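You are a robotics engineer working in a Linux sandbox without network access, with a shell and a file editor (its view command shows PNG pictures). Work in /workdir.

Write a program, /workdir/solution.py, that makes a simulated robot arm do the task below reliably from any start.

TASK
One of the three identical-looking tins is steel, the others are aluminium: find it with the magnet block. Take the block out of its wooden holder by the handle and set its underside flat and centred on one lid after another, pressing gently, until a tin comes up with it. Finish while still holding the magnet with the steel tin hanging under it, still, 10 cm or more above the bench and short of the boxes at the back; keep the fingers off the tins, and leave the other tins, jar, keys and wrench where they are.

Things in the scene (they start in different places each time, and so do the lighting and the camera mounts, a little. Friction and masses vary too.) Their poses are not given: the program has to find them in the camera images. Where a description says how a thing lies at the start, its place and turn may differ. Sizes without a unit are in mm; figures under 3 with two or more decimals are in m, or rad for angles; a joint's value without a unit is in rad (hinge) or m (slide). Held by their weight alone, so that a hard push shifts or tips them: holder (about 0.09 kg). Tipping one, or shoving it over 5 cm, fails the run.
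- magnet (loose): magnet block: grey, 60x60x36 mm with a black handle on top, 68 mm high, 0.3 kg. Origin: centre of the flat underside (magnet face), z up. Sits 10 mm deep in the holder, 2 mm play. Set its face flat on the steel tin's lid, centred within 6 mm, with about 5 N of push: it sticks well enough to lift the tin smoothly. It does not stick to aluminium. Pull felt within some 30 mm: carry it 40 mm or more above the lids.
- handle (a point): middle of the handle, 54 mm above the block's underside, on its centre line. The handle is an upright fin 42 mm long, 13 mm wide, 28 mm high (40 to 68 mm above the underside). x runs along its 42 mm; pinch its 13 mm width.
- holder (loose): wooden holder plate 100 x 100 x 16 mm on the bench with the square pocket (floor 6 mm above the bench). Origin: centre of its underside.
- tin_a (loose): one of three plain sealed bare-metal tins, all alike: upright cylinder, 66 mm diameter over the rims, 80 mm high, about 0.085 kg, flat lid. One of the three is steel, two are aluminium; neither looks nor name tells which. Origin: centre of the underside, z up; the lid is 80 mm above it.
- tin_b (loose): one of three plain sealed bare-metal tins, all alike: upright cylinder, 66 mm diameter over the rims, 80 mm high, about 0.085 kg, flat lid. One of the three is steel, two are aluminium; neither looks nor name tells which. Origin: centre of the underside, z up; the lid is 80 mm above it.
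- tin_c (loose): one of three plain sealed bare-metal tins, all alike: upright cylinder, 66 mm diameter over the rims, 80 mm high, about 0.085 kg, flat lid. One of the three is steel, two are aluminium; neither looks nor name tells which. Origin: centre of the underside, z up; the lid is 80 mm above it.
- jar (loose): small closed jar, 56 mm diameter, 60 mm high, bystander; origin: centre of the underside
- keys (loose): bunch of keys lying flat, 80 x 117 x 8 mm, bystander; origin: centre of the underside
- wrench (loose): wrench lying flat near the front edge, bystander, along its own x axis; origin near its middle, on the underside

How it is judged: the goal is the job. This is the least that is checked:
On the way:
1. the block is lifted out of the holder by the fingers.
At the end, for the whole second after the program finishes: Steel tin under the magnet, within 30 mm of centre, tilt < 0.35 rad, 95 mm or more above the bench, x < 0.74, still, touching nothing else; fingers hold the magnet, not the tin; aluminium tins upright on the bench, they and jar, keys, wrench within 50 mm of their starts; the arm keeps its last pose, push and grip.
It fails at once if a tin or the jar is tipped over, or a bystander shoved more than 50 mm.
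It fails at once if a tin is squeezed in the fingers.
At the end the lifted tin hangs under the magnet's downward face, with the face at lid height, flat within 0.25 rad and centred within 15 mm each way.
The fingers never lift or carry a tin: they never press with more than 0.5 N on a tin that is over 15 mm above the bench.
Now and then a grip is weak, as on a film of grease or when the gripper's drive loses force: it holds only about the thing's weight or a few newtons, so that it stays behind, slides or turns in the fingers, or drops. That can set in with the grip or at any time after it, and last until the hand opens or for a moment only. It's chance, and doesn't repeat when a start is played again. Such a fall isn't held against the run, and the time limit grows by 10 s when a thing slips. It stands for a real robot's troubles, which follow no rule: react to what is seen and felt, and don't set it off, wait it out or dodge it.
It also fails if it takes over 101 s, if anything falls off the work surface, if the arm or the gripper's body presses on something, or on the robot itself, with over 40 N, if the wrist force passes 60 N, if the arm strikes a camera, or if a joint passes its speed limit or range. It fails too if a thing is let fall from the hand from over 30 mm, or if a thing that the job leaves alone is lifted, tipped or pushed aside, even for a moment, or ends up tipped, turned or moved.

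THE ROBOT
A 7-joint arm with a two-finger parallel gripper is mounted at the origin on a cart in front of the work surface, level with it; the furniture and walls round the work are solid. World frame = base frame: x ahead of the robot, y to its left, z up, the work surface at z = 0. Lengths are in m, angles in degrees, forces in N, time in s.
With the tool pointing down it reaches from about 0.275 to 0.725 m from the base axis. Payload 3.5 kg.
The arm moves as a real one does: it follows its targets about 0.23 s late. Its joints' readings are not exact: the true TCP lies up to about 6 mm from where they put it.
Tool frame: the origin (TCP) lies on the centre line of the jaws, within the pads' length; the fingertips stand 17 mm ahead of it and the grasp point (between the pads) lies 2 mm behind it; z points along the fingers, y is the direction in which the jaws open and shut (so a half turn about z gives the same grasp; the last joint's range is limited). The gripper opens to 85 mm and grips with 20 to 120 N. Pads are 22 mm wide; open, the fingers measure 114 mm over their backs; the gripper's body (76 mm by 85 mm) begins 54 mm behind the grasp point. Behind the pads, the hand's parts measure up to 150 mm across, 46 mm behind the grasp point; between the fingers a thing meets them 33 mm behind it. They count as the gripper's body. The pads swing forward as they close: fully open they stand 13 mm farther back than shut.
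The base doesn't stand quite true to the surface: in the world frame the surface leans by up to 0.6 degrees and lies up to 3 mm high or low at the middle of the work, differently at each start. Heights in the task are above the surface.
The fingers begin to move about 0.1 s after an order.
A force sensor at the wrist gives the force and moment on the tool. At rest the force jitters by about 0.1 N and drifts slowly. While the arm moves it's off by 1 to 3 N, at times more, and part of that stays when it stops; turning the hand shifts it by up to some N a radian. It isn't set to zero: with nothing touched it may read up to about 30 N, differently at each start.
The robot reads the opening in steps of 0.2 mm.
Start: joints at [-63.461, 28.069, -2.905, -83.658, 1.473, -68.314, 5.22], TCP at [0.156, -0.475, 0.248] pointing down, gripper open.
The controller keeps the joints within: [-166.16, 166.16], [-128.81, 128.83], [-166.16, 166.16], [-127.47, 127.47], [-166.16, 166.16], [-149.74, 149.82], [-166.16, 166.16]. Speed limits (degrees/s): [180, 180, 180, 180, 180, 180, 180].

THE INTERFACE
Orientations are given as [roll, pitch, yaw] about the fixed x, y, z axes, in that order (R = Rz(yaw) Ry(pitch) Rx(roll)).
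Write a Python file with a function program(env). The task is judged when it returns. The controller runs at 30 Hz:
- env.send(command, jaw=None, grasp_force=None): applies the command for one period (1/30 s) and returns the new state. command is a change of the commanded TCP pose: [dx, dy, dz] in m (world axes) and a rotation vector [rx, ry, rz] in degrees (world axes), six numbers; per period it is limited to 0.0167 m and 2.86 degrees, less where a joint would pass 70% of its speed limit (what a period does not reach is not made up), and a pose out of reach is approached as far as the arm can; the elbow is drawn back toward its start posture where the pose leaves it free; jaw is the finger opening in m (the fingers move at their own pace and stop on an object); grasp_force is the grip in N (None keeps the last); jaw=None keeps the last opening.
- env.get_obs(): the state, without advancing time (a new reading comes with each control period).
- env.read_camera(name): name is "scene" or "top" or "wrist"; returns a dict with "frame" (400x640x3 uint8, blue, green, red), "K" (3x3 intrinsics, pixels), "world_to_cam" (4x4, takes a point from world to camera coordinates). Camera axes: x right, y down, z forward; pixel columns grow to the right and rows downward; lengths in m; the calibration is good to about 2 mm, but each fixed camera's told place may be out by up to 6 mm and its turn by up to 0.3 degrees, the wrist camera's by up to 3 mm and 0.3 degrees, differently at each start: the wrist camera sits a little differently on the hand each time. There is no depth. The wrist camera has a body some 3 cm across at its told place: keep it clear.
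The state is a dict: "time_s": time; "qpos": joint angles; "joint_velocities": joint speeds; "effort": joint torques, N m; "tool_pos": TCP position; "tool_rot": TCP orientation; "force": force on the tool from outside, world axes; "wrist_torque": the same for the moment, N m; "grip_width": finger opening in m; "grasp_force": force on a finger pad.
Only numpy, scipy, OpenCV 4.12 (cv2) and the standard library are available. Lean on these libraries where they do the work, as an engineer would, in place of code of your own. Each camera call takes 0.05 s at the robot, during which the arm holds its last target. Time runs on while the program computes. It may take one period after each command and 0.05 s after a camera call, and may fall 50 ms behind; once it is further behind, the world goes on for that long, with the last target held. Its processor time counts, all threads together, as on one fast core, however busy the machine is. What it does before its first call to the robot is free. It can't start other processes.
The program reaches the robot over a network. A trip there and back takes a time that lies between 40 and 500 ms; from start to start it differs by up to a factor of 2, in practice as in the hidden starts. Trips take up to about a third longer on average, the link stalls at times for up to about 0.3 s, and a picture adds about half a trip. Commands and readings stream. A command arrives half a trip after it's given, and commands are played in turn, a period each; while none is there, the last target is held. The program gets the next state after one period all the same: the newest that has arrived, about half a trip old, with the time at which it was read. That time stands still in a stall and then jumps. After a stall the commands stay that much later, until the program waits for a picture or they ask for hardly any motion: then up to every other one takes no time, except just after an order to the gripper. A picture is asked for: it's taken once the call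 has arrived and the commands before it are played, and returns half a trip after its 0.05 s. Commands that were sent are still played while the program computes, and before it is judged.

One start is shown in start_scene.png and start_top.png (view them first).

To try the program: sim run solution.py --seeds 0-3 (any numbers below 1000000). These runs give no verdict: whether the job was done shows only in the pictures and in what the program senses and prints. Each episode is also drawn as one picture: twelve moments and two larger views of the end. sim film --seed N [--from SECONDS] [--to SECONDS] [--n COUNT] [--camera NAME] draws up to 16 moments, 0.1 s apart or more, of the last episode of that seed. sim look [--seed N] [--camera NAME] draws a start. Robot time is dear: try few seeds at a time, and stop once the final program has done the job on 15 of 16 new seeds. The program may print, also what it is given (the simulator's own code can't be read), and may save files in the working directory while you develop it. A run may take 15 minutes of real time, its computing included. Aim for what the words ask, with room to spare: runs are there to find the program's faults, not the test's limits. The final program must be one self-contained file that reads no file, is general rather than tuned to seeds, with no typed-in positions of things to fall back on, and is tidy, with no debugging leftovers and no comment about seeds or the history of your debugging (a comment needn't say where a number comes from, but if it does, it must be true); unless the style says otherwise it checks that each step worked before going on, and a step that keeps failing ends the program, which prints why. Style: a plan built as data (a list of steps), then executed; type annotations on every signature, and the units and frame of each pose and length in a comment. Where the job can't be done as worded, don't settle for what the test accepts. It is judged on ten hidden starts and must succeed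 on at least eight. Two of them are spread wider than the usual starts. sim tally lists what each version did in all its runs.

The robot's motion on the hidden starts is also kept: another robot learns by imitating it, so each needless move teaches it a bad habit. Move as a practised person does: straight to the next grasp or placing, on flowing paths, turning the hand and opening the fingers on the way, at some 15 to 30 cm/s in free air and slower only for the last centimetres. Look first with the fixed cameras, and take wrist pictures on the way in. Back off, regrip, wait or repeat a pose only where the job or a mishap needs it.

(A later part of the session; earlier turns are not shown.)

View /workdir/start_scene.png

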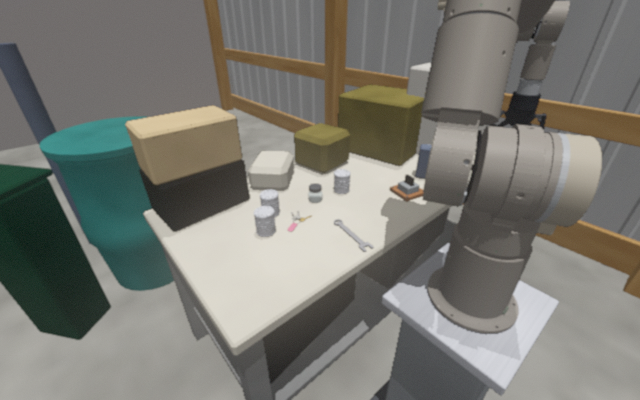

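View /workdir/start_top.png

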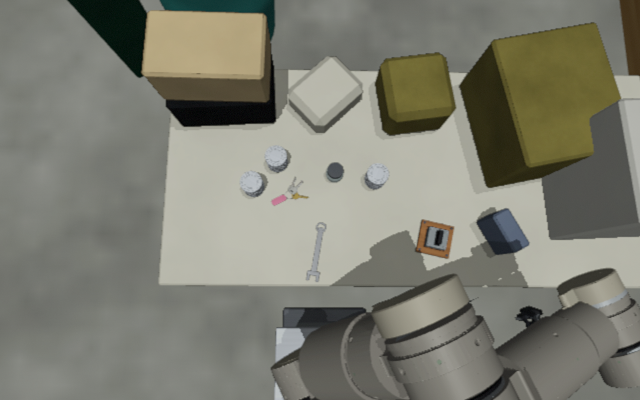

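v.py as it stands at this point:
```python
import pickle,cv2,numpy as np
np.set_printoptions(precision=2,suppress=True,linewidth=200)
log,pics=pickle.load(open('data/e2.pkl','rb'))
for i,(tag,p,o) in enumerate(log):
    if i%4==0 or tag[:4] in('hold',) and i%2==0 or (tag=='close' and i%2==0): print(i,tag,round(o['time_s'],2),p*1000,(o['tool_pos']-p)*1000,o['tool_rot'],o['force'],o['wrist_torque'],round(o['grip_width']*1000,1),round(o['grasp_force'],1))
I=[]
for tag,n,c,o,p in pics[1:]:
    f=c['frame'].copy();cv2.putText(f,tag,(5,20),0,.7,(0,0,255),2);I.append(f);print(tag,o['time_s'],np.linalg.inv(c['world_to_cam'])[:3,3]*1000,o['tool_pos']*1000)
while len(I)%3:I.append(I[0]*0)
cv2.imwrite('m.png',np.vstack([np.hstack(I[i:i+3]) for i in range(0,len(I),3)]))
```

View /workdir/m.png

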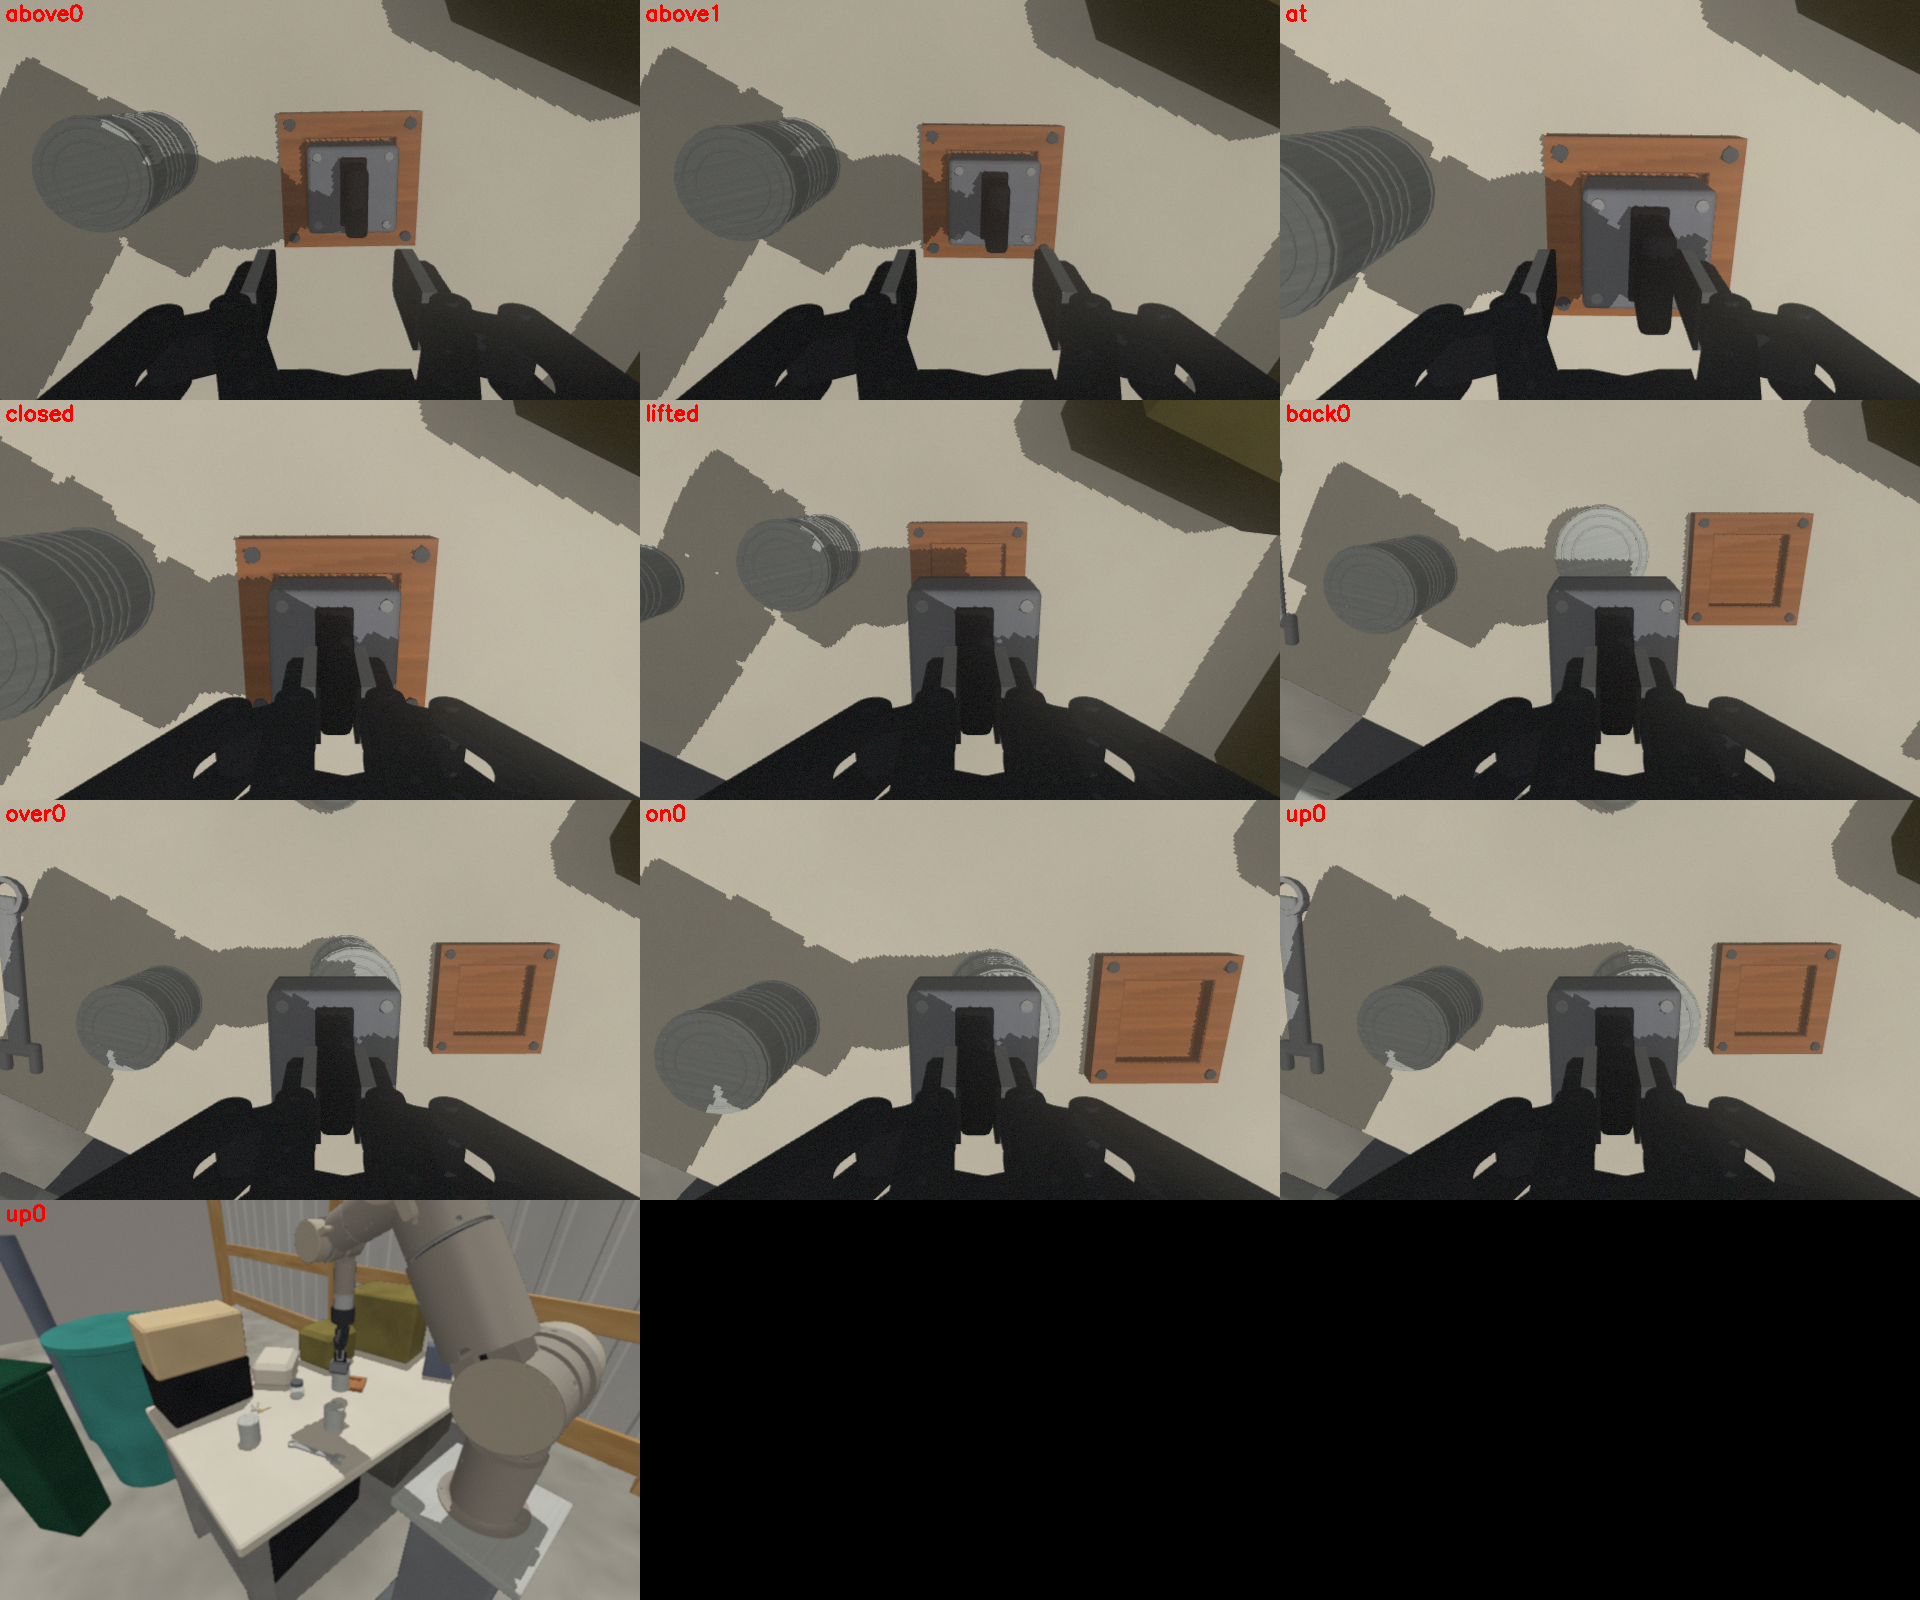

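```bash
cd /workdir; cat > v.py <<'E'
import pickle,cv2,numpy as np
log,pics=pickle.load(open('data/e2.pkl','rb'))
P={t:c for t,n,c,o,p in pics if n=='wrist'}
def z(t,x,y,w=240,h=240):
    f=P[t]['frame'][y:y+h,x:x+w];f=(255*(f/255.)**.6).astype(np.uint8);return cv2.resize(f,None,fx=4,fy=4,interpolation=cv2.INTER_CUBIC)
cv2.imwrite('m.png',np.vstack([np.hstack([z('above1',230,110),z('at',240,120)]),np.hstack([z('back0',220,95),z('back0',20,80)])]))
E
python3 v.py
```

View /workdir/m.png

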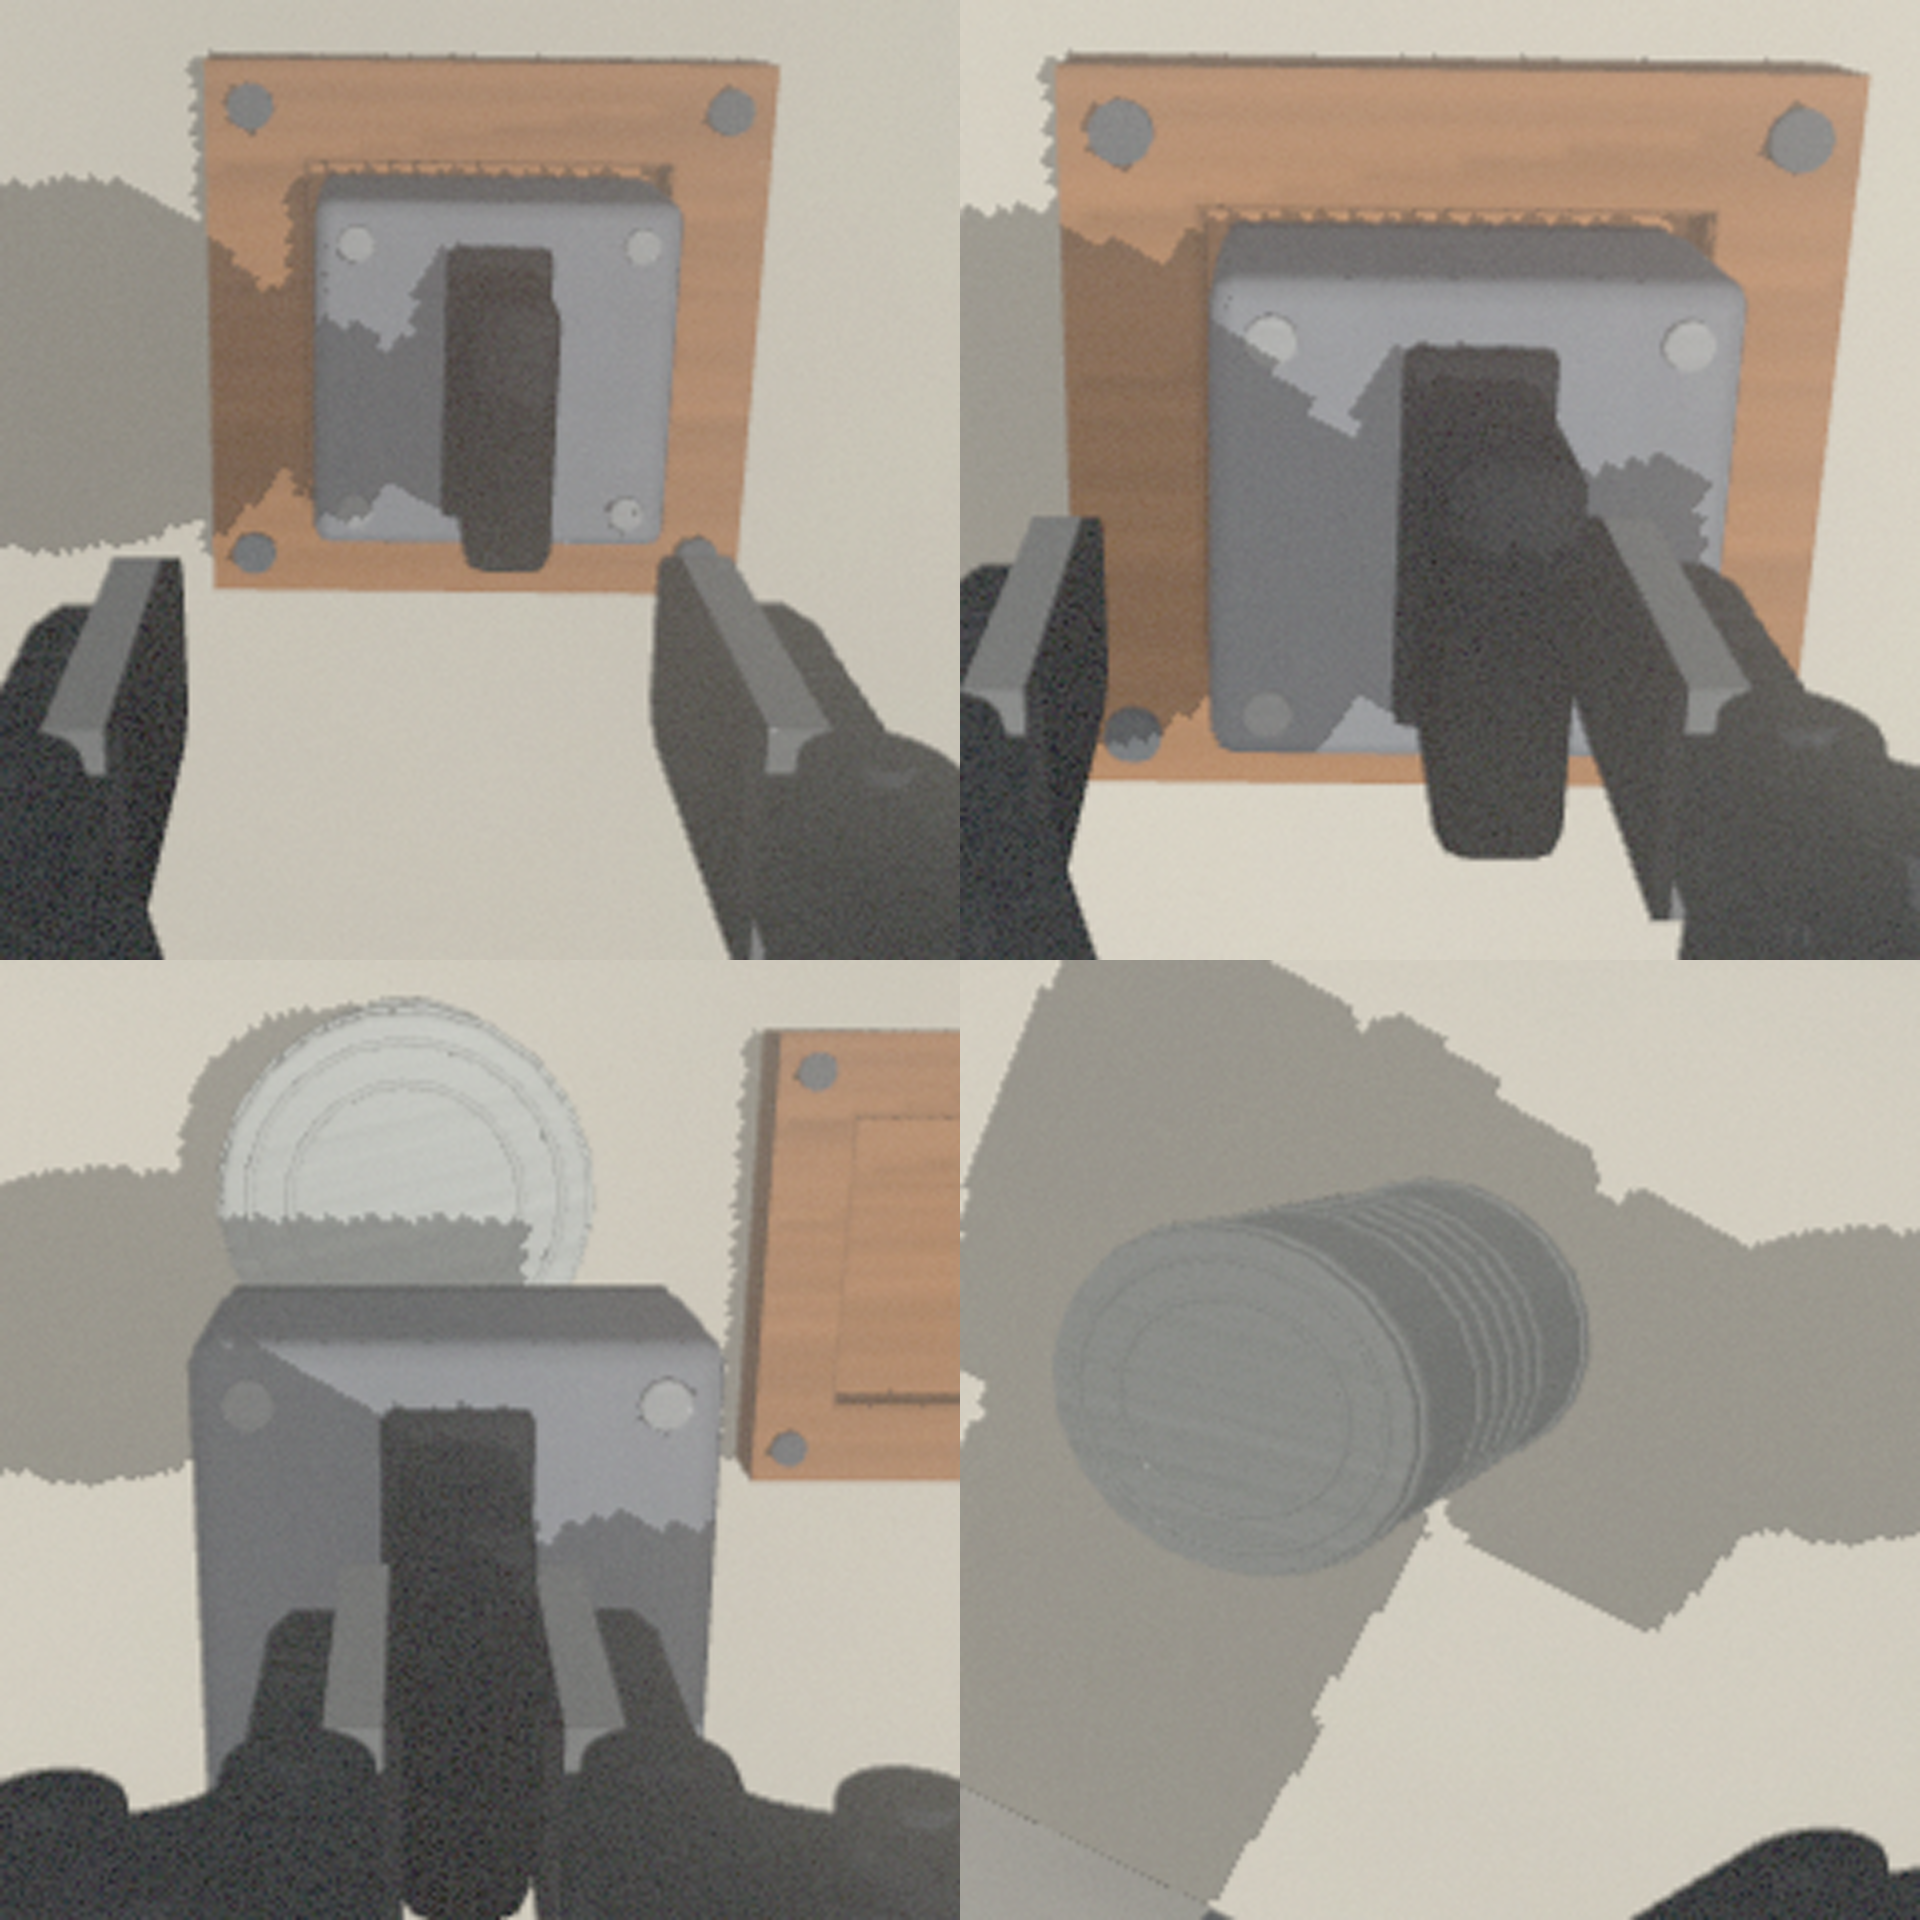

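```bash
cd /workdir; cat > part1.py <<'E'
"""Find the steel tin with the magnet block and hold it up.

The top camera maps the bench; the wrist camera measures the block and each lid on the way in; the wrist
force sensor ends each press. Lengths are in m, angles in rad, forces in N and times in s throughout.
Frames: world (robot base), tool (TCP, z along the fingers, wrist camera on the +x side), block (centre of
the magnet face, z up, x along the handle) and tin (centre of the lid, z up).
"""
from __future__ import annotations

import itertools
from collections import Counter
from dataclasses import dataclass, field
from typing import Any, Callable, Iterator, Sequence

import cv2
import numpy as np
from scipy import ndimage, optimize
from scipy.spatial.transform import Rotation

Array = np.ndarray

# Things, in m.
TIN_RADIUS, TIN_HEIGHT = 0.033, 0.080
POCKET_FLOOR, HOLDER_TOP, HOLDER_SIDE = 0.006, 0.016, 0.100  # heights above the bench, and the plate's side
BLOCK_TOP, HANDLE_TOP = 0.036, 0.068  # block frame z
# Rounded boxes that make up the block: (half length, half width, bottom z, top z, edge radius), block frame.
BODY = (0.030, 0.030, 0.0, BLOCK_TOP, 0.003)
FOOT = (0.023, 0.008, BLOCK_TOP, 0.040, 0.001)
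HANDLE = (0.021, 0.0065, 0.040, HANDLE_TOP, 0.003)

# Part of the bench that is searched: (low, high) world x and y, and the size of a map cell, in m.
MAP_X, MAP_Y, CELL = (0.28, 0.78), (-0.50, 0.58), 0.0025


# ---------------------------------------------------------------------------------------------- geometry

def rigid(position: Sequence[float], angles: Sequence[float] = (0.0, 0.0, 0.0)) -> Array:
    """4x4 pose from a position (m) and [roll, pitch, yaw] (rad), both in the parent frame."""
    pose = np.eye(4)
    pose[:3, :3] = Rotation.from_euler("xyz", angles).as_matrix()
    pose[:3, 3] = position
    return pose


def nudged(pose: Array, changes: Array) -> Array:
    """A 4x4 pose moved by one or many [shift (m), rotation vector (rad)], given in its own frame."""
    step = np.zeros(changes.shape[:-1] + (4, 4))
    step[..., :3, :3] = Rotation.from_rotvec(changes[..., 3:]).as_matrix()
    step[..., :3, 3] = changes[..., :3]
    step[..., 3, 3] = 1.0
    return pose @ step


def grid(*spans: tuple[float, float]) -> Array:
    """All pose changes for six (half range, step) spans: shifts in m, then turns in rad."""
    axes = [np.arange(-round(half / step), round(half / step) + 1) * step for half, step in spans]
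    return np.stack(np.meshgrid(*axes, indexing="ij"), axis=-1).reshape(-1, 6)


FIXED = (0.0, 1.0)  # a span with no freedom


def heading(pose: Array) -> float:
    """Direction (rad) of a pose's x axis about the parent's z axis."""
    return float(np.arctan2(pose[1, 0], pose[0, 0]))


# An outline is an (N, 2, 3) array: points on visible edges (m) and the edges' directions, in the thing's frame.
Outline = Callable[[Array], Array]


def segment(start: Array, end: Array, spacing: float = 0.002) -> Array:
    """Outline of a straight edge between two points (m), sampled every `spacing` m."""
    length = np.linalg.norm(end - start)
    points = np.linspace(start, end, max(2, int(length / spacing)))
    return np.stack([points, np.broadcast_to((end - start) / length, points.shape)], axis=1)


def ring(radius: float, z: float, angles: Array) -> Array:
    """Outline of a level circle about the z axis (m) at the given angles (rad)."""
    cos, sin, zero = np.cos(angles), np.sin(angles), np.zeros_like(angles)
    return np.stack([np.c_[radius * cos, radius * sin, zero + z], np.c_[-sin, cos, zero]], axis=1)


def box_outline(box: Sequence[float], eye: Array, creases: bool) -> Array:
    """Contour of a rounded box seen from `eye` (m, block frame), with or without the edges inside it."""
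    half = np.array([box[0], box[1], (box[3] - box[2]) / 2])
    centre, radius, axes = np.array([0.0, 0.0, (box[2] + box[3]) / 2]), box[4], np.eye(3)
    edges = []
    for along, first, second in itertools.product(range(3), (-1, 1), (-1, 1)):
        normals = np.array([first * axes[along - 1], second * axes[along - 2]])
        middle = centre + normals.sum(axis=0) * (half - radius)
        facing = normals @ (eye - middle) > radius
        if not facing.any() or (facing.all() and not creases):
            continue
        out = normals.sum(axis=0) if facing.all() else np.cross(axes[along], eye - middle)
        middle = middle + radius * out * np.sign(out @ normals[np.argmin(facing)]) / np.linalg.norm(out)
        reach = axes[along] * max(half[along] - radius - 0.001, 0.0005)
        edges.append(segment(middle - reach, middle + reach))
    return np.concatenate(edges)


def behind(box: Sequence[float], eye: Array, points: Array, margin: float) -> Array:
    """Which points a box, grown by `margin`, covers as seen from `eye` (all in m, block frame)."""
    low = np.array([-box[0], -box[1], box[2]]) - margin
    high = np.array([box[0], box[1], box[3]]) + margin
    cuts = (np.array([low, high])[:, None] - eye) / (points - eye + 1e-12)
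    return cuts.min(axis=0).max(axis=1) < cuts.max(axis=0).min(axis=1)


def block_outline(eye: Array) -> Array:
    """Edges of the magnet block that show from `eye` (m, block frame)."""
    body, foot, handle = box_outline(BODY, eye, True), box_outline(FOOT, eye, False), box_outline(HANDLE, eye, False)
    return np.concatenate([body[~behind(HANDLE, eye, body[:, 0], 0.001)],
                           foot[~behind(HANDLE, eye, foot[:, 0], 0.0)],
                           handle[~behind(FOOT, eye, handle[:, 0], 0.0)]])


def lid_outline(eye: Array) -> Array:
    """The lid's rim (tin frame), which shows from any `eye` above it."""
    return ring(TIN_RADIUS, 0.0, np.linspace(0, 2 * np.pi, 120, endpoint=False))


def tin_outline(eye: Array) -> Array:
    """Contour of a tin's wall and bottom rim seen from `eye` (m, tin frame)."""
    towards = np.arctan2(eye[1], eye[0])
    spread = np.arccos(min(TIN_RADIUS / np.hypot(eye[0], eye[1]), 0.99))
    flanks = ring(TIN_RADIUS - 0.001, 0.0, towards + np.array([-spread, spread]))[:, 0]
    bottom = ring(TIN_RADIUS, -TIN_HEIGHT, towards + np.linspace(-spread, spread, 40))
    return np.concatenate([bottom] + [segment(top, top - [0, 0, TIN_HEIGHT], 0.004) for top in flanks])


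# ------------------------------------------------------------------------------------------------ vision

class View:
    """One calibrated picture. `clear` marks the pixels that are not hidden by the hand or its load."""

    EDGE = 0.012  # least change of log colour per pixel that counts as an edge

    def __init__(self, shot: dict[str, Any]) -> None:
        self.frame: Array = shot["frame"]
        self.camera: Array = np.linalg.inv(shot["world_to_cam"])  # 4x4, camera in the world frame, m
        self.matrix: Array = shot["K"] @ shot["world_to_cam"][:3]  # world (m) to pixels
        self.clear = np.zeros(self.frame.shape[:2], np.uint8)
        self.clear[3:-3, 3:-3] = 1
        # Brightness, blueness and redness of the log picture: shadows change only the first.
        mix = np.array([[0.3, 0.4, 0.3], [2.0, -1.4, -0.6], [0.0, -1.0, 1.0]], np.float32)
        self.colour = cv2.GaussianBlur(cv2.transform(cv2.log(self.frame + np.float32(20)), mix), (0, 0), 0.7)

    def project(self, poses: Array, points: Array) -> Array:
        """Pixels of points (m) given in the frame of one or many 4x4 world poses."""
        matrices = self.matrix @ poses
        rays = points @ np.swapaxes(matrices[..., :3], -1, -2) + matrices[..., None, :, 3]
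        return rays[..., :2] / rays[..., 2:]

    def eye(self, pose: Array) -> Array:
        """The camera's place (m) in the frame of a 4x4 world pose."""
        return np.linalg.solve(pose, self.camera[:, 3])[:3]

    def hide(self, pose: Array, low: Sequence[float], high: Sequence[float]) -> None:
        """Marks as hidden a box between two corners (m) in the frame of a 4x4 world pose."""
        corners = self.project(pose, np.array(list(itertools.product(*zip(low, high)))))
        cv2.fillConvexPoly(self.clear, cv2.convexHull(np.round(corners).astype(np.int32)), 0)

    def from_above(self, image: Array, height: float) -> Array:
        """An image of this view laid on the map (rows world x, columns world y) at world z = `height` m."""
        cells = np.array([[0, CELL, MAP_X[0]], [CELL, 0, MAP_Y[0]], [0, 0, height], [0, 0, 1]])
        size = (round(np.ptp(MAP_Y) / CELL), round(np.ptp(MAP_X) / CELL))
        return cv2.warpPerspective(image, self.matrix @ cells, size, flags=cv2.INTER_LINEAR | cv2.WARP_INVERSE_MAP)

    def trace(self, pose: Array, outline: Array) -> tuple[Array, Array, Array]:
        """The unhidden part of an outline at a 4x4 world pose, its pixels, and its unit directions there."""
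        pixels = self.project(pose, outline[:, 0])
        along = self.project(pose, outline[:, 0] + 1e-4 * outline[:, 1]) - pixels
        along /= np.linalg.norm(along, axis=1, keepdims=True)
        shown = ndimage.map_coordinates(self.clear, pixels.T[::-1], order=0) > 0
        return outline[shown], pixels[shown], along[shown]

    def edges(self, pixels: Array, along: Array, reach: float) -> tuple[Array, Array]:
        """Offset (px, to the left of `along`) and strength of the best edge within `reach` px of each pixel."""
        offsets = np.arange(-reach - 1.0, reach + 1.01, 0.25)
        lines = pixels[:, None] + offsets[:, None] * (along[:, None, ::-1] * [1, -1])
        profile = sum(cv2.remap(self.colour, (lines + side * along[:, None]).astype(np.float32), None,
                                cv2.INTER_LINEAR, borderMode=cv2.BORDER_REPLICATE) for side in (-1.5, 0, 1.5)) / 3
        slope, offsets = np.linalg.norm(profile[:, 6:] - profile[:, :-6], axis=2) / 1.5, offsets[3:-3]
        peaks = (slope[:, 1:-1] >= slope[:, :-2]) & (slope[:, 1:-1] > slope[:, 2:])
        slope, offsets = slope[:, 1:-1] * peaks, offsets[1:-1]
        best = np.argmax(np.sqrt(slope) * np.exp(-0.5 * (offsets / reach) ** 2), axis=1)
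        return offsets[best], slope[np.arange(len(best)), best]

    def support(self, pose: Array, outline: Array) -> float:
        """Share of an outline's unhidden points that lie on edges when it is at a 4x4 world pose."""
        outline, pixels, along = self.trace(pose, outline)
        if len(outline) < 12:
            return 0.0
        offset, strength = self.edges(pixels, along, 2.0)
        return float(np.mean((np.abs(offset) < 1.3) & (strength > self.EDGE)))

    def sweep(self, pose: Array, outline: Array, changes: Array, slack: int) -> tuple[Array, Array]:
        """Poses for the given changes of a 4x4 world pose, and how well the outline meets edges within `slack` px."""
        poses = nudged(pose, changes)
        pixels = self.project(poses, outline[:, 0])
        along = self.project(pose, outline[:, 0] + 1e-4 * outline[:, 1]) - self.project(pose, outline[:, 0])
        sector = np.round(np.arctan2(along[:, 1], along[:, 0]) / np.pi * 8).astype(int) % 8
        size = np.array(self.clear.shape[::-1])
        low = np.clip(pixels.min(axis=(0, 1)).astype(int) - slack, 0, size - 8)
        high = np.clip(pixels.max(axis=(0, 1)).astype(int) + slack, low + 8, size)
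        window = np.s_[low[1]:high[1], low[0]:high[0]]
        dx, dy = (cv2.Sobel(self.colour[window], -1, *order, scale=1 / 8) for order in ((1, 0), (0, 1)))
        xx, xy, yy = (cv2.transform(a * b, np.ones((1, 3))) for a, b in ((dx, dx), (dx, dy), (dy, dy)))
        maps = []
        for angle in np.arange(8) * np.pi / 8:
            cos, sin = float(np.cos(angle)), float(np.sin(angle))
            across = sin * sin * xx - 2 * sin * cos * xy + cos * cos * yy
            met = (across / (xx + yy + (1.5 * self.EDGE) ** 2)) ** 3
            met = cv2.blur(cv2.dilate(met, np.ones((slack | 1,) * 2)), (slack | 1,) * 2)
            maps.append(np.where(self.clear[window] > 0, met, 0.25))
        column, row = np.moveaxis(np.clip(np.round(pixels).astype(int), low, high - 1) - low, -1, 0)
        return poses, np.array(maps)[sector, row, column].mean(axis=1)

    def fit(self, pose: Array, outline: Outline, spread: Sequence[float], reach: float) -> tuple[Array, float]:
        """A 4x4 world pose pulled onto the edges within `reach` px, and the support it then has.

        `spread` is how far the pose may be out in its own frame: three shifts (m) and three turns (rad).
        """
        scale, change = np.array(spread), np.zeros(6)
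        for span in (reach, max(reach / 2, 2.0), 2.0, 2.0):
            now = nudged(pose, change * scale)
            shown, pixels, along = self.trace(now, outline(self.eye(now)))
            if len(shown) < 12:
                return now, 0.0
            offset, strength = self.edges(pixels, along, span)
            weight = np.clip(strength / self.EDGE - 0.7, 0.0, 1.0)
            moved = self.project(nudged(pose, (change + 0.01 * np.eye(6)) * scale), shown[:, 0]) - pixels
            slopes = np.einsum("kni,ni->nk", moved, along[:, ::-1] * [1, -1]) / 0.01
            matrix = np.vstack([slopes * weight[:, None], np.eye(6)])
            wanted = np.r_[(offset + slopes @ change) * weight, np.zeros(6)]
            change = optimize.least_squares(lambda x: matrix @ x - wanted, change, lambda x: matrix,
                                            loss="soft_l1", f_scale=span / 6, max_nfev=8).x
        pose = nudged(pose, change * scale)
        return pose, self.support(pose, outline(self.eye(pose)))

    def locate(self, pose: Array, outline: Outline, changes: Array, spread: Sequence[float]) -> tuple[Array, float]:
        """Best of the changes of a 4x4 world pose, refined as in `fit`, and its support."""
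        shown = self.trace(pose, outline(self.eye(pose)))[0]
        if len(shown) < 12:
            return pose, 0.0
        poses, scores = self.sweep(pose, shown[::2], changes, 3)
        return self.fit(poses[np.argmax(scores)], outline, spread, 4.0)
E
cat > t1.py <<'E'
from part1 import *
import pickle,time
np.set_printoptions(precision=2,suppress=True,linewidth=200)
log,pics=pickle.load(open('data/e2.pkl','rb'))
P={t:(c,o) for t,n,c,o,p in pics if n=='wrist'}
HE=np.array([[-0.0001,-0.9607,-0.2776,0.0703],[1.,-0.0002,0.0002,-0.0068],[-0.0002,-0.2776,0.9607,-0.1275],[0,0,0,1]])
def draw(v,pose,out,x,y,w=200,S=5):
    f=(255*(v.frame[y:y+w,x:x+w]/255.)**.6).astype(np.uint8);f=cv2.resize(f,None,fx=S,fy=S,interpolation=cv2.INTER_CUBIC)
    for p in v.trace(pose,out(v.eye(pose)))[1]: cv2.circle(f,tuple(np.round((p-[x,y]+.5)*S-.5).astype(int)),2,(0,0,255),-1)
    return f
def pr(p):return np.r_[p[:3,3]*1000,Rotation.from_matrix(p[:3,:3]).as_euler('xyz',degrees=True)]
ims=[]
for t in ['above0','above1','at']:
    v=View(P[t][0]);t0=time.time()
    p,s=v.locate(rigid([.610,-.1756,.006],[0,0,.545]),block_outline,grid((.018,.002),(.018,.002),(.008,.008),FIXED,FIXED,(.07,.07)),[.01,.01,.01,.005,.005,.1]);print(t,pr(p),s,time.time()-t0)
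    if t!='above0':ims.append(draw(v,p,block_outline,250,140))
for t in ['closed','lifted','back0','over0','on0','up0']:
    v=View(P[t][0]);tool=v.camera@np.linalg.inv(HE);v.clear[292:]=0;v.clear[245:,285:385]=0;t0=time.time()
    p,s=v.locate(tool@rigid([0,0,.06],[np.pi,0,0]),block_outline,grid((.008,.002),(.004,.002),(.008,.004),FIXED,FIXED,FIXED),[.01,.01,.01,.01,.1,.03]);print(t,pr(np.linalg.inv(tool)@p),s,time.time()-t0)
    if t=='back0':
        ims.append(draw(v,p,block_outline,235,140));v.hide(p,[-.031,-.031,0],[.031,.031,.036])
        p,s=v.locate(rigid([.55,-.04,.085]),lid_outline,grid((.02,.002),(.02,.002),(.01,.01),FIXED,FIXED,FIXED),[.01,.01,.01,1e-4,1e-4,1e-4]);print('  tin',pr(p),s)
        ims.append(draw(v,p,lid_outline,220,70))
    p,s=v.locate(rigid([.445,.085,.085]),lid_outline,grid((.02,.002),(.02,.002),(.01,.01),FIXED,FIXED,FIXED),[.01,.01,.01,1e-4,1e-4,1e-4]);print('  tin2',pr(p),s)
cv2.imwrite('m.png',np.vstack([np.hstack(ims[:2]),np.hstack(ims[2:])]))
E
python3 t1.py
```

View /workdir/m.png

```text
above0 [ 616.24 -188.22    8.46   -0.04    1.69   30.36] 0.9951690821256038 0.154252290725708
above1 [ 616.22 -188.24    8.63   -0.03    1.76   30.3 ] 1.0 0.1200094223022461
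at [ 616.02 -188.42    8.93   -0.17    1.79   30.41] 0.909952606635071 0.14464259147644043
closed [ -1.29  -1.84  59.39 179.92  -2.65   0.01] 0.9602649006622517 0.0521697998046875
  tin2 [445.  85.  85.   0.   0.   0.] 0.0
lifted [ -1.34  -1.79  59.53 179.94  -2.69  -0.04] 0.9602649006622517 0.050800323486328125
  tin2 [445.  85.  85.   0.   0.   0.] 0.0
back0 [ -1.34  -1.79  59.5  179.89  -2.67   0.  ] 0.9602649006622517 0.05263209342956543
  tin [561.08 -52.13  76.58  -0.     0.    -0.  ] 0.9078947368421053
  tin2 [452.79  75.62  80.5    0.     0.    -0.  ] 0.9916666666666667
over0 [ -1.3   -1.74  59.49 179.87  -2.65  -0.08] 0.9602649006622517 0.052066802978515625
  tin2 [452.67  75.77  80.36   0.     0.     0.  ] 0.9833333333333333
on0 [ -1.26  -1.77  59.38 179.89  -2.47  -0.06] 0.9602649006622517 0.051247358322143555
  tin2 [449.24  77.73  77.22  -0.     0.    -0.  ] 0.9390243902439024
up0 [ -1.28  -1.77  59.55 179.92  -2.67  -0.1 ] 0.9602649006622517 0.050495147705078125
  tin2 [452.66  75.78  80.3    0.     0.     0.  ] 0.9833333333333333
```

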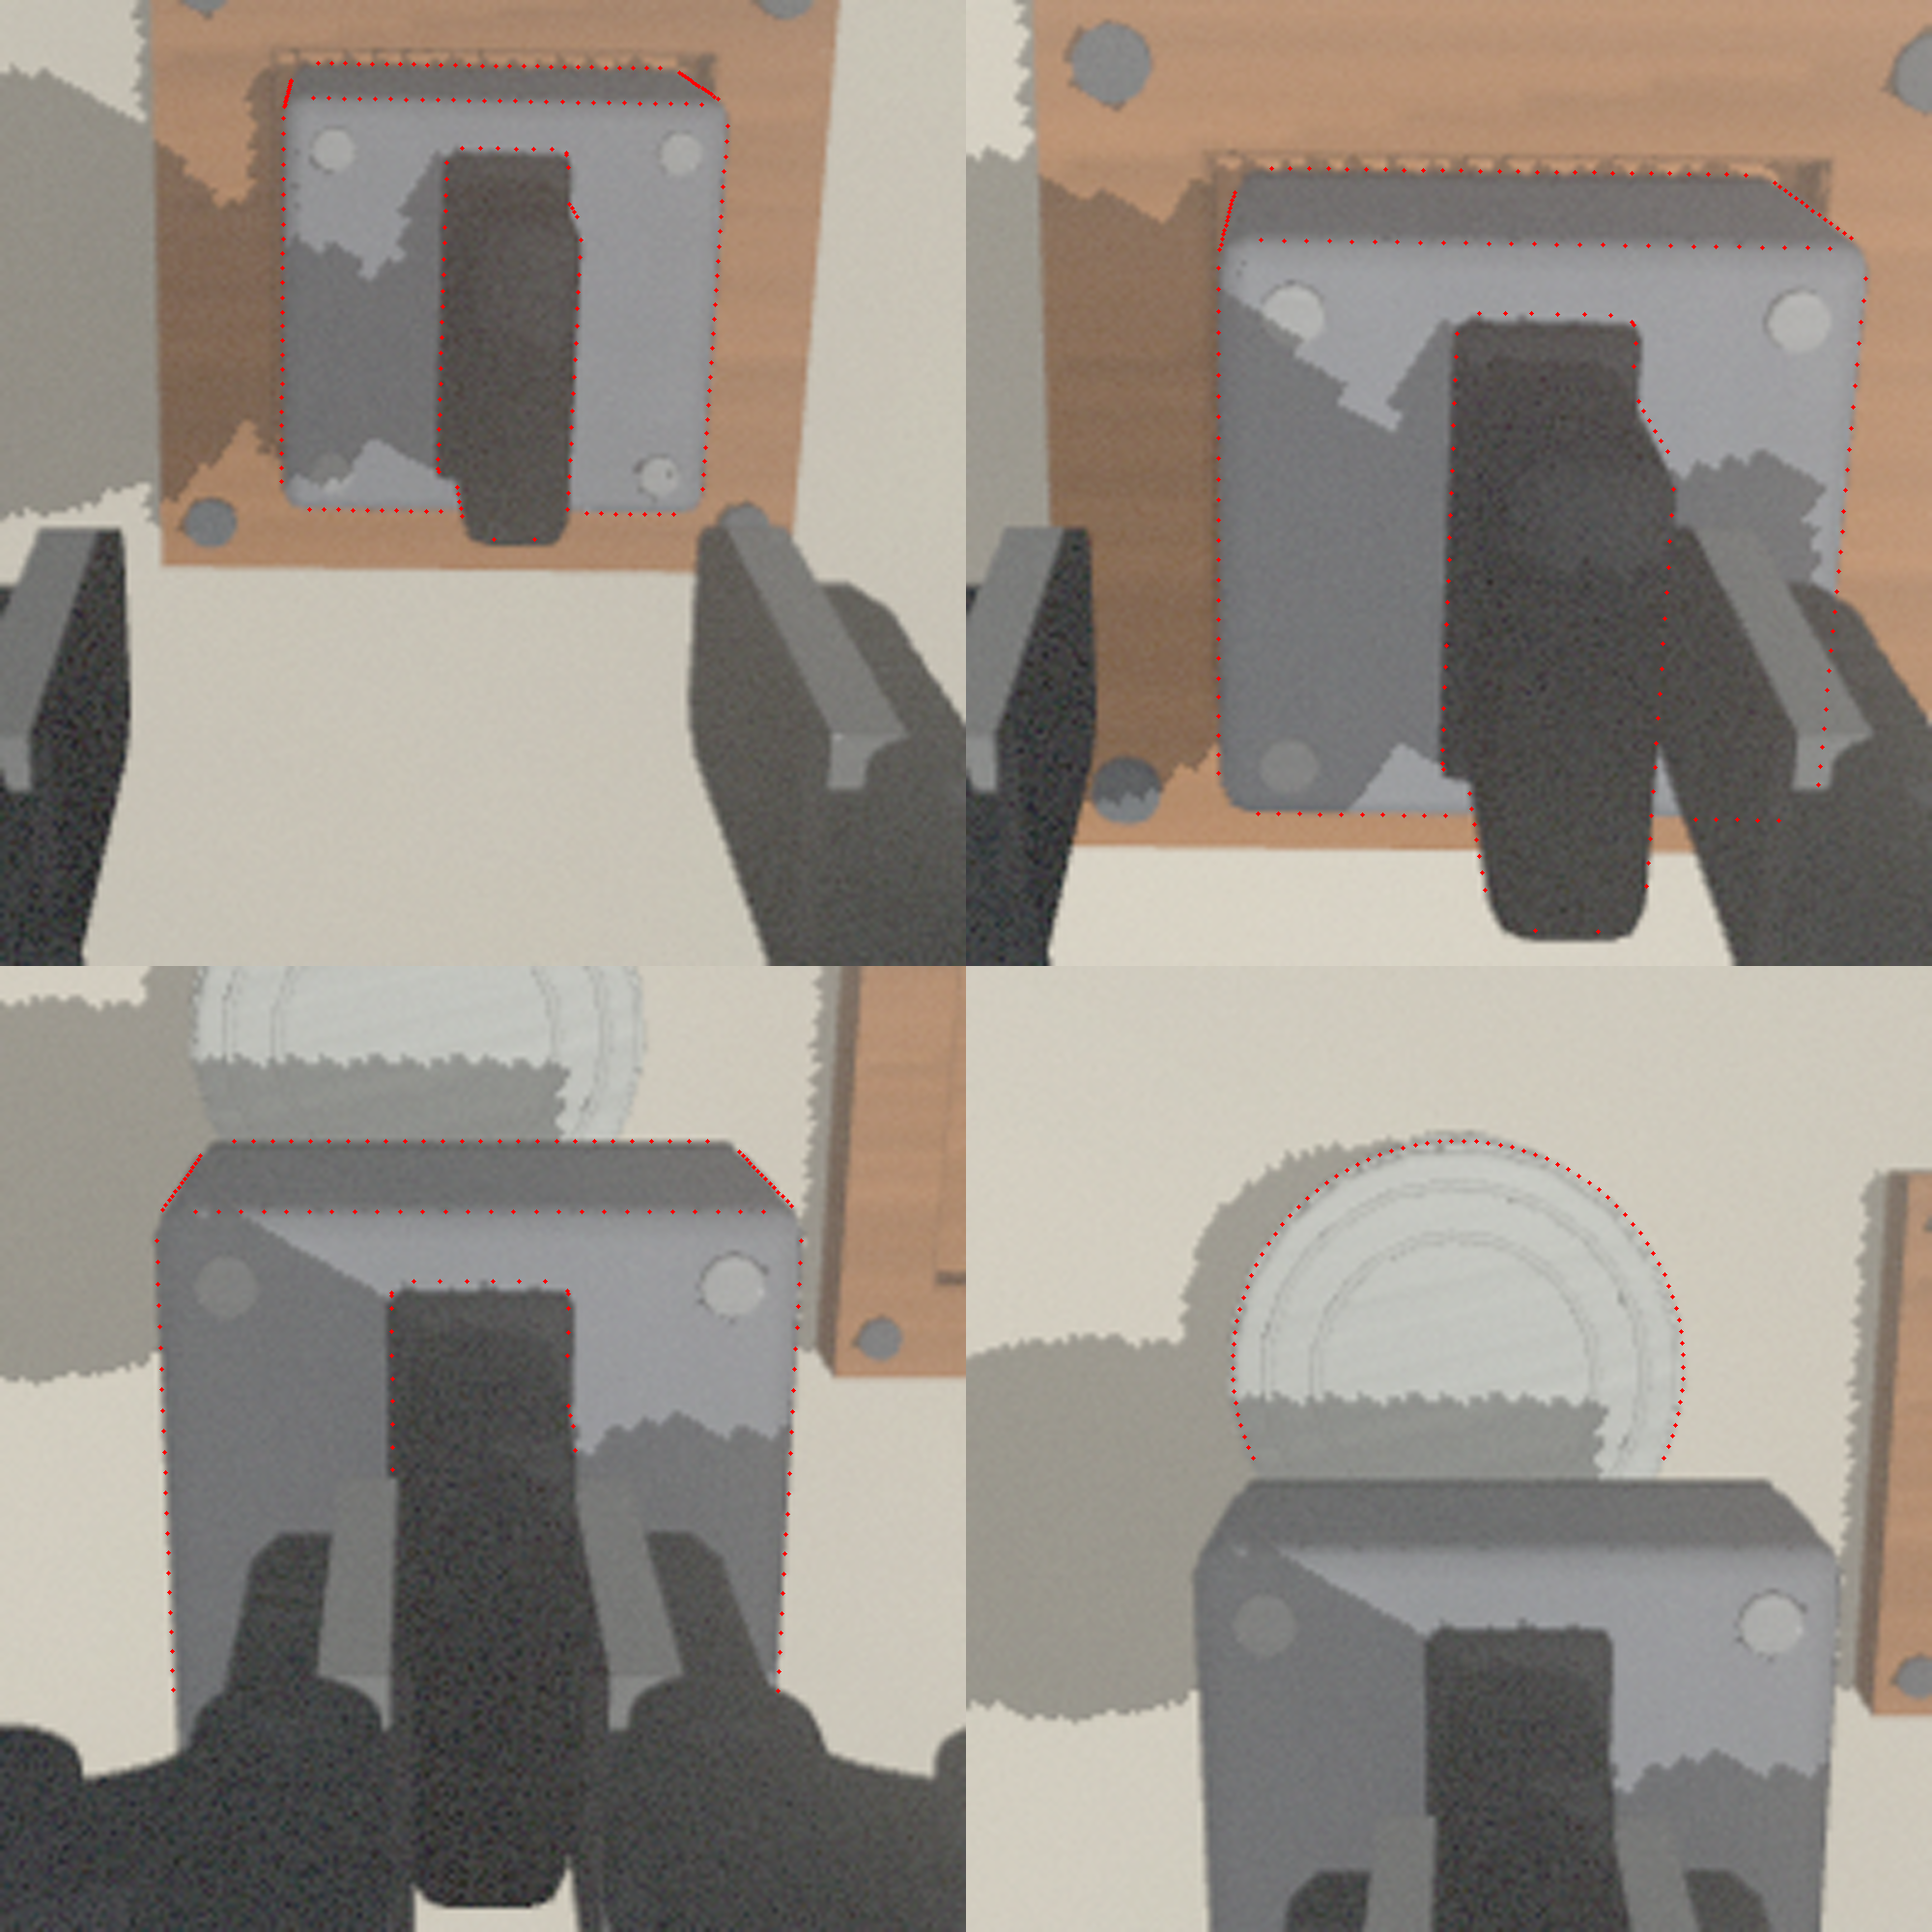

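```bash
cd /workdir; python3 - <<'E'
s=open('part1.py').read()
s=s.replace('''        self.colour = cv2.GaussianBlur(cv2.transform(cv2.log(self.frame + np.float32(20)), mix), (0, 0), 0.7)''','''        self.colour = cv2.transform(cv2.log(cv2.GaussianBlur(self.frame + np.float32(20), (0, 0), 0.7)), mix)''')
s=s.replace('''        slope, offsets = np.linalg.norm(profile''','''        profile[..., 0] = np.exp(profile[..., 0] - profile[..., 0].mean(axis=1, keepdims=True))  # log biases edges
        slope, offsets = np.linalg.norm(profile''')
open('part1.py','w').write(s)
E
cat > t2.py <<'E'
exec(open('t1.py').read().split('ims=[]')[0])
import part1
V=[]
for t in ['above0','above1','at']:
    v=View(P[t][0])
    if t=='at':v.clear[245:,395:]=0
    V.append((v,rigid([.6162,-.1882,.0085],[0,0,.53])))
for t in ['closed','lifted','back0','up0']:
    v=View(P[t][0]);tool=v.camera@np.linalg.inv(HE);v.clear[292:]=0;v.clear[245:,285:385]=0
    V.append((v,tool@rigid([-.001,-.0018,.0595],[np.pi,-.01,0])))
def ev(show=False):
    tot=0
    for v,p0 in V:
        p,s=v.fit(p0,block_outline,[.01,.01,.01,.001,.1,.05],3.)
        o,px,al=v.trace(p,block_outline(v.eye(p)));off,st=v.edges(px,al,2.5);tot+=np.minimum(off**2,1.5).mean()
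        if show:print(pr(p),round(s,2),np.abs(off).mean().round(2))
    return tot
ev(True)
x=dict(br=.003,bz=0.,fl=.022,fw=.008,fz=.040,hr=.003,hl=.021,bt=.036)
def setx():
    part1.BODY=(.03,.03,x['bz'],x['bt'],x['br']);part1.FOOT=(x['fl'],x['fw'],.036,x['fz'],.001);part1.HANDLE=(x['hl'],.0065,.04,.068,x['hr'])
setx();best=ev()
for it in range(3):
  for k,d in dict(br=.0005,fl=.00025,fw=.0002,fz=.0005,hr=.0005,bz=.0005).items():
    for sg in (1,-1):
        while True:
            x[k]+=sg*d;setx();e=ev() if x['br']>0 and x['hr']>0 else 9
            if e<best:best=e
            else:x[k]-=sg*d;setx();break
print(x,best);ev(True)
E
python3 t2.py
```

```text
[ 616.14 -188.23    8.48   -0.      1.82   30.36] 1.0 0.23
[ 616.15 -188.25    8.66   -0.      1.8    30.35] 1.0 0.25
[ 615.91 -188.34    8.86   -0.01    1.76   30.32] 0.96 0.42
[ 608.48 -175.36    9.13   -0.08    2.02   31.2 ] 0.96 0.33
[ 607.86 -175.38  139.62    0.02    2.14   31.27] 0.96 0.32
[537.13 -73.39 141.84  -0.11   1.89  31.39] 0.97 0.32
[547.6  -39.85 134.76  -0.02   2.08  31.33] 0.95 0.34
{'br': 0.0035, 'bz': 0.002, 'fl': 0.022, 'fw': 0.008400000000000001, 'fz': 0.0415, 'hr': 0.003, 'hl': 0.021, 'bt': 0.036} 0.4618006181671435
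[ 616.33 -188.12    9.26   -0.01    1.96   30.38] 1.0 0.14
[ 616.45 -188.05    9.43   -0.      1.75   30.37] 1.0 0.14
[ 616.36 -188.1     9.5    -0.03    1.57   30.42] 0.97 0.24
[ 608.92 -175.1     9.36   -0.08    1.64   31.21] 1.0 0.13
[ 608.3  -175.13  139.76    0.02    1.74   31.27] 1.0 0.14
[537.58 -73.12 142.11  -0.11   1.54  31.44] 1.0 0.13
[548.08 -39.55 134.94  -0.02   1.57  31.29] 1.0 0.14
```

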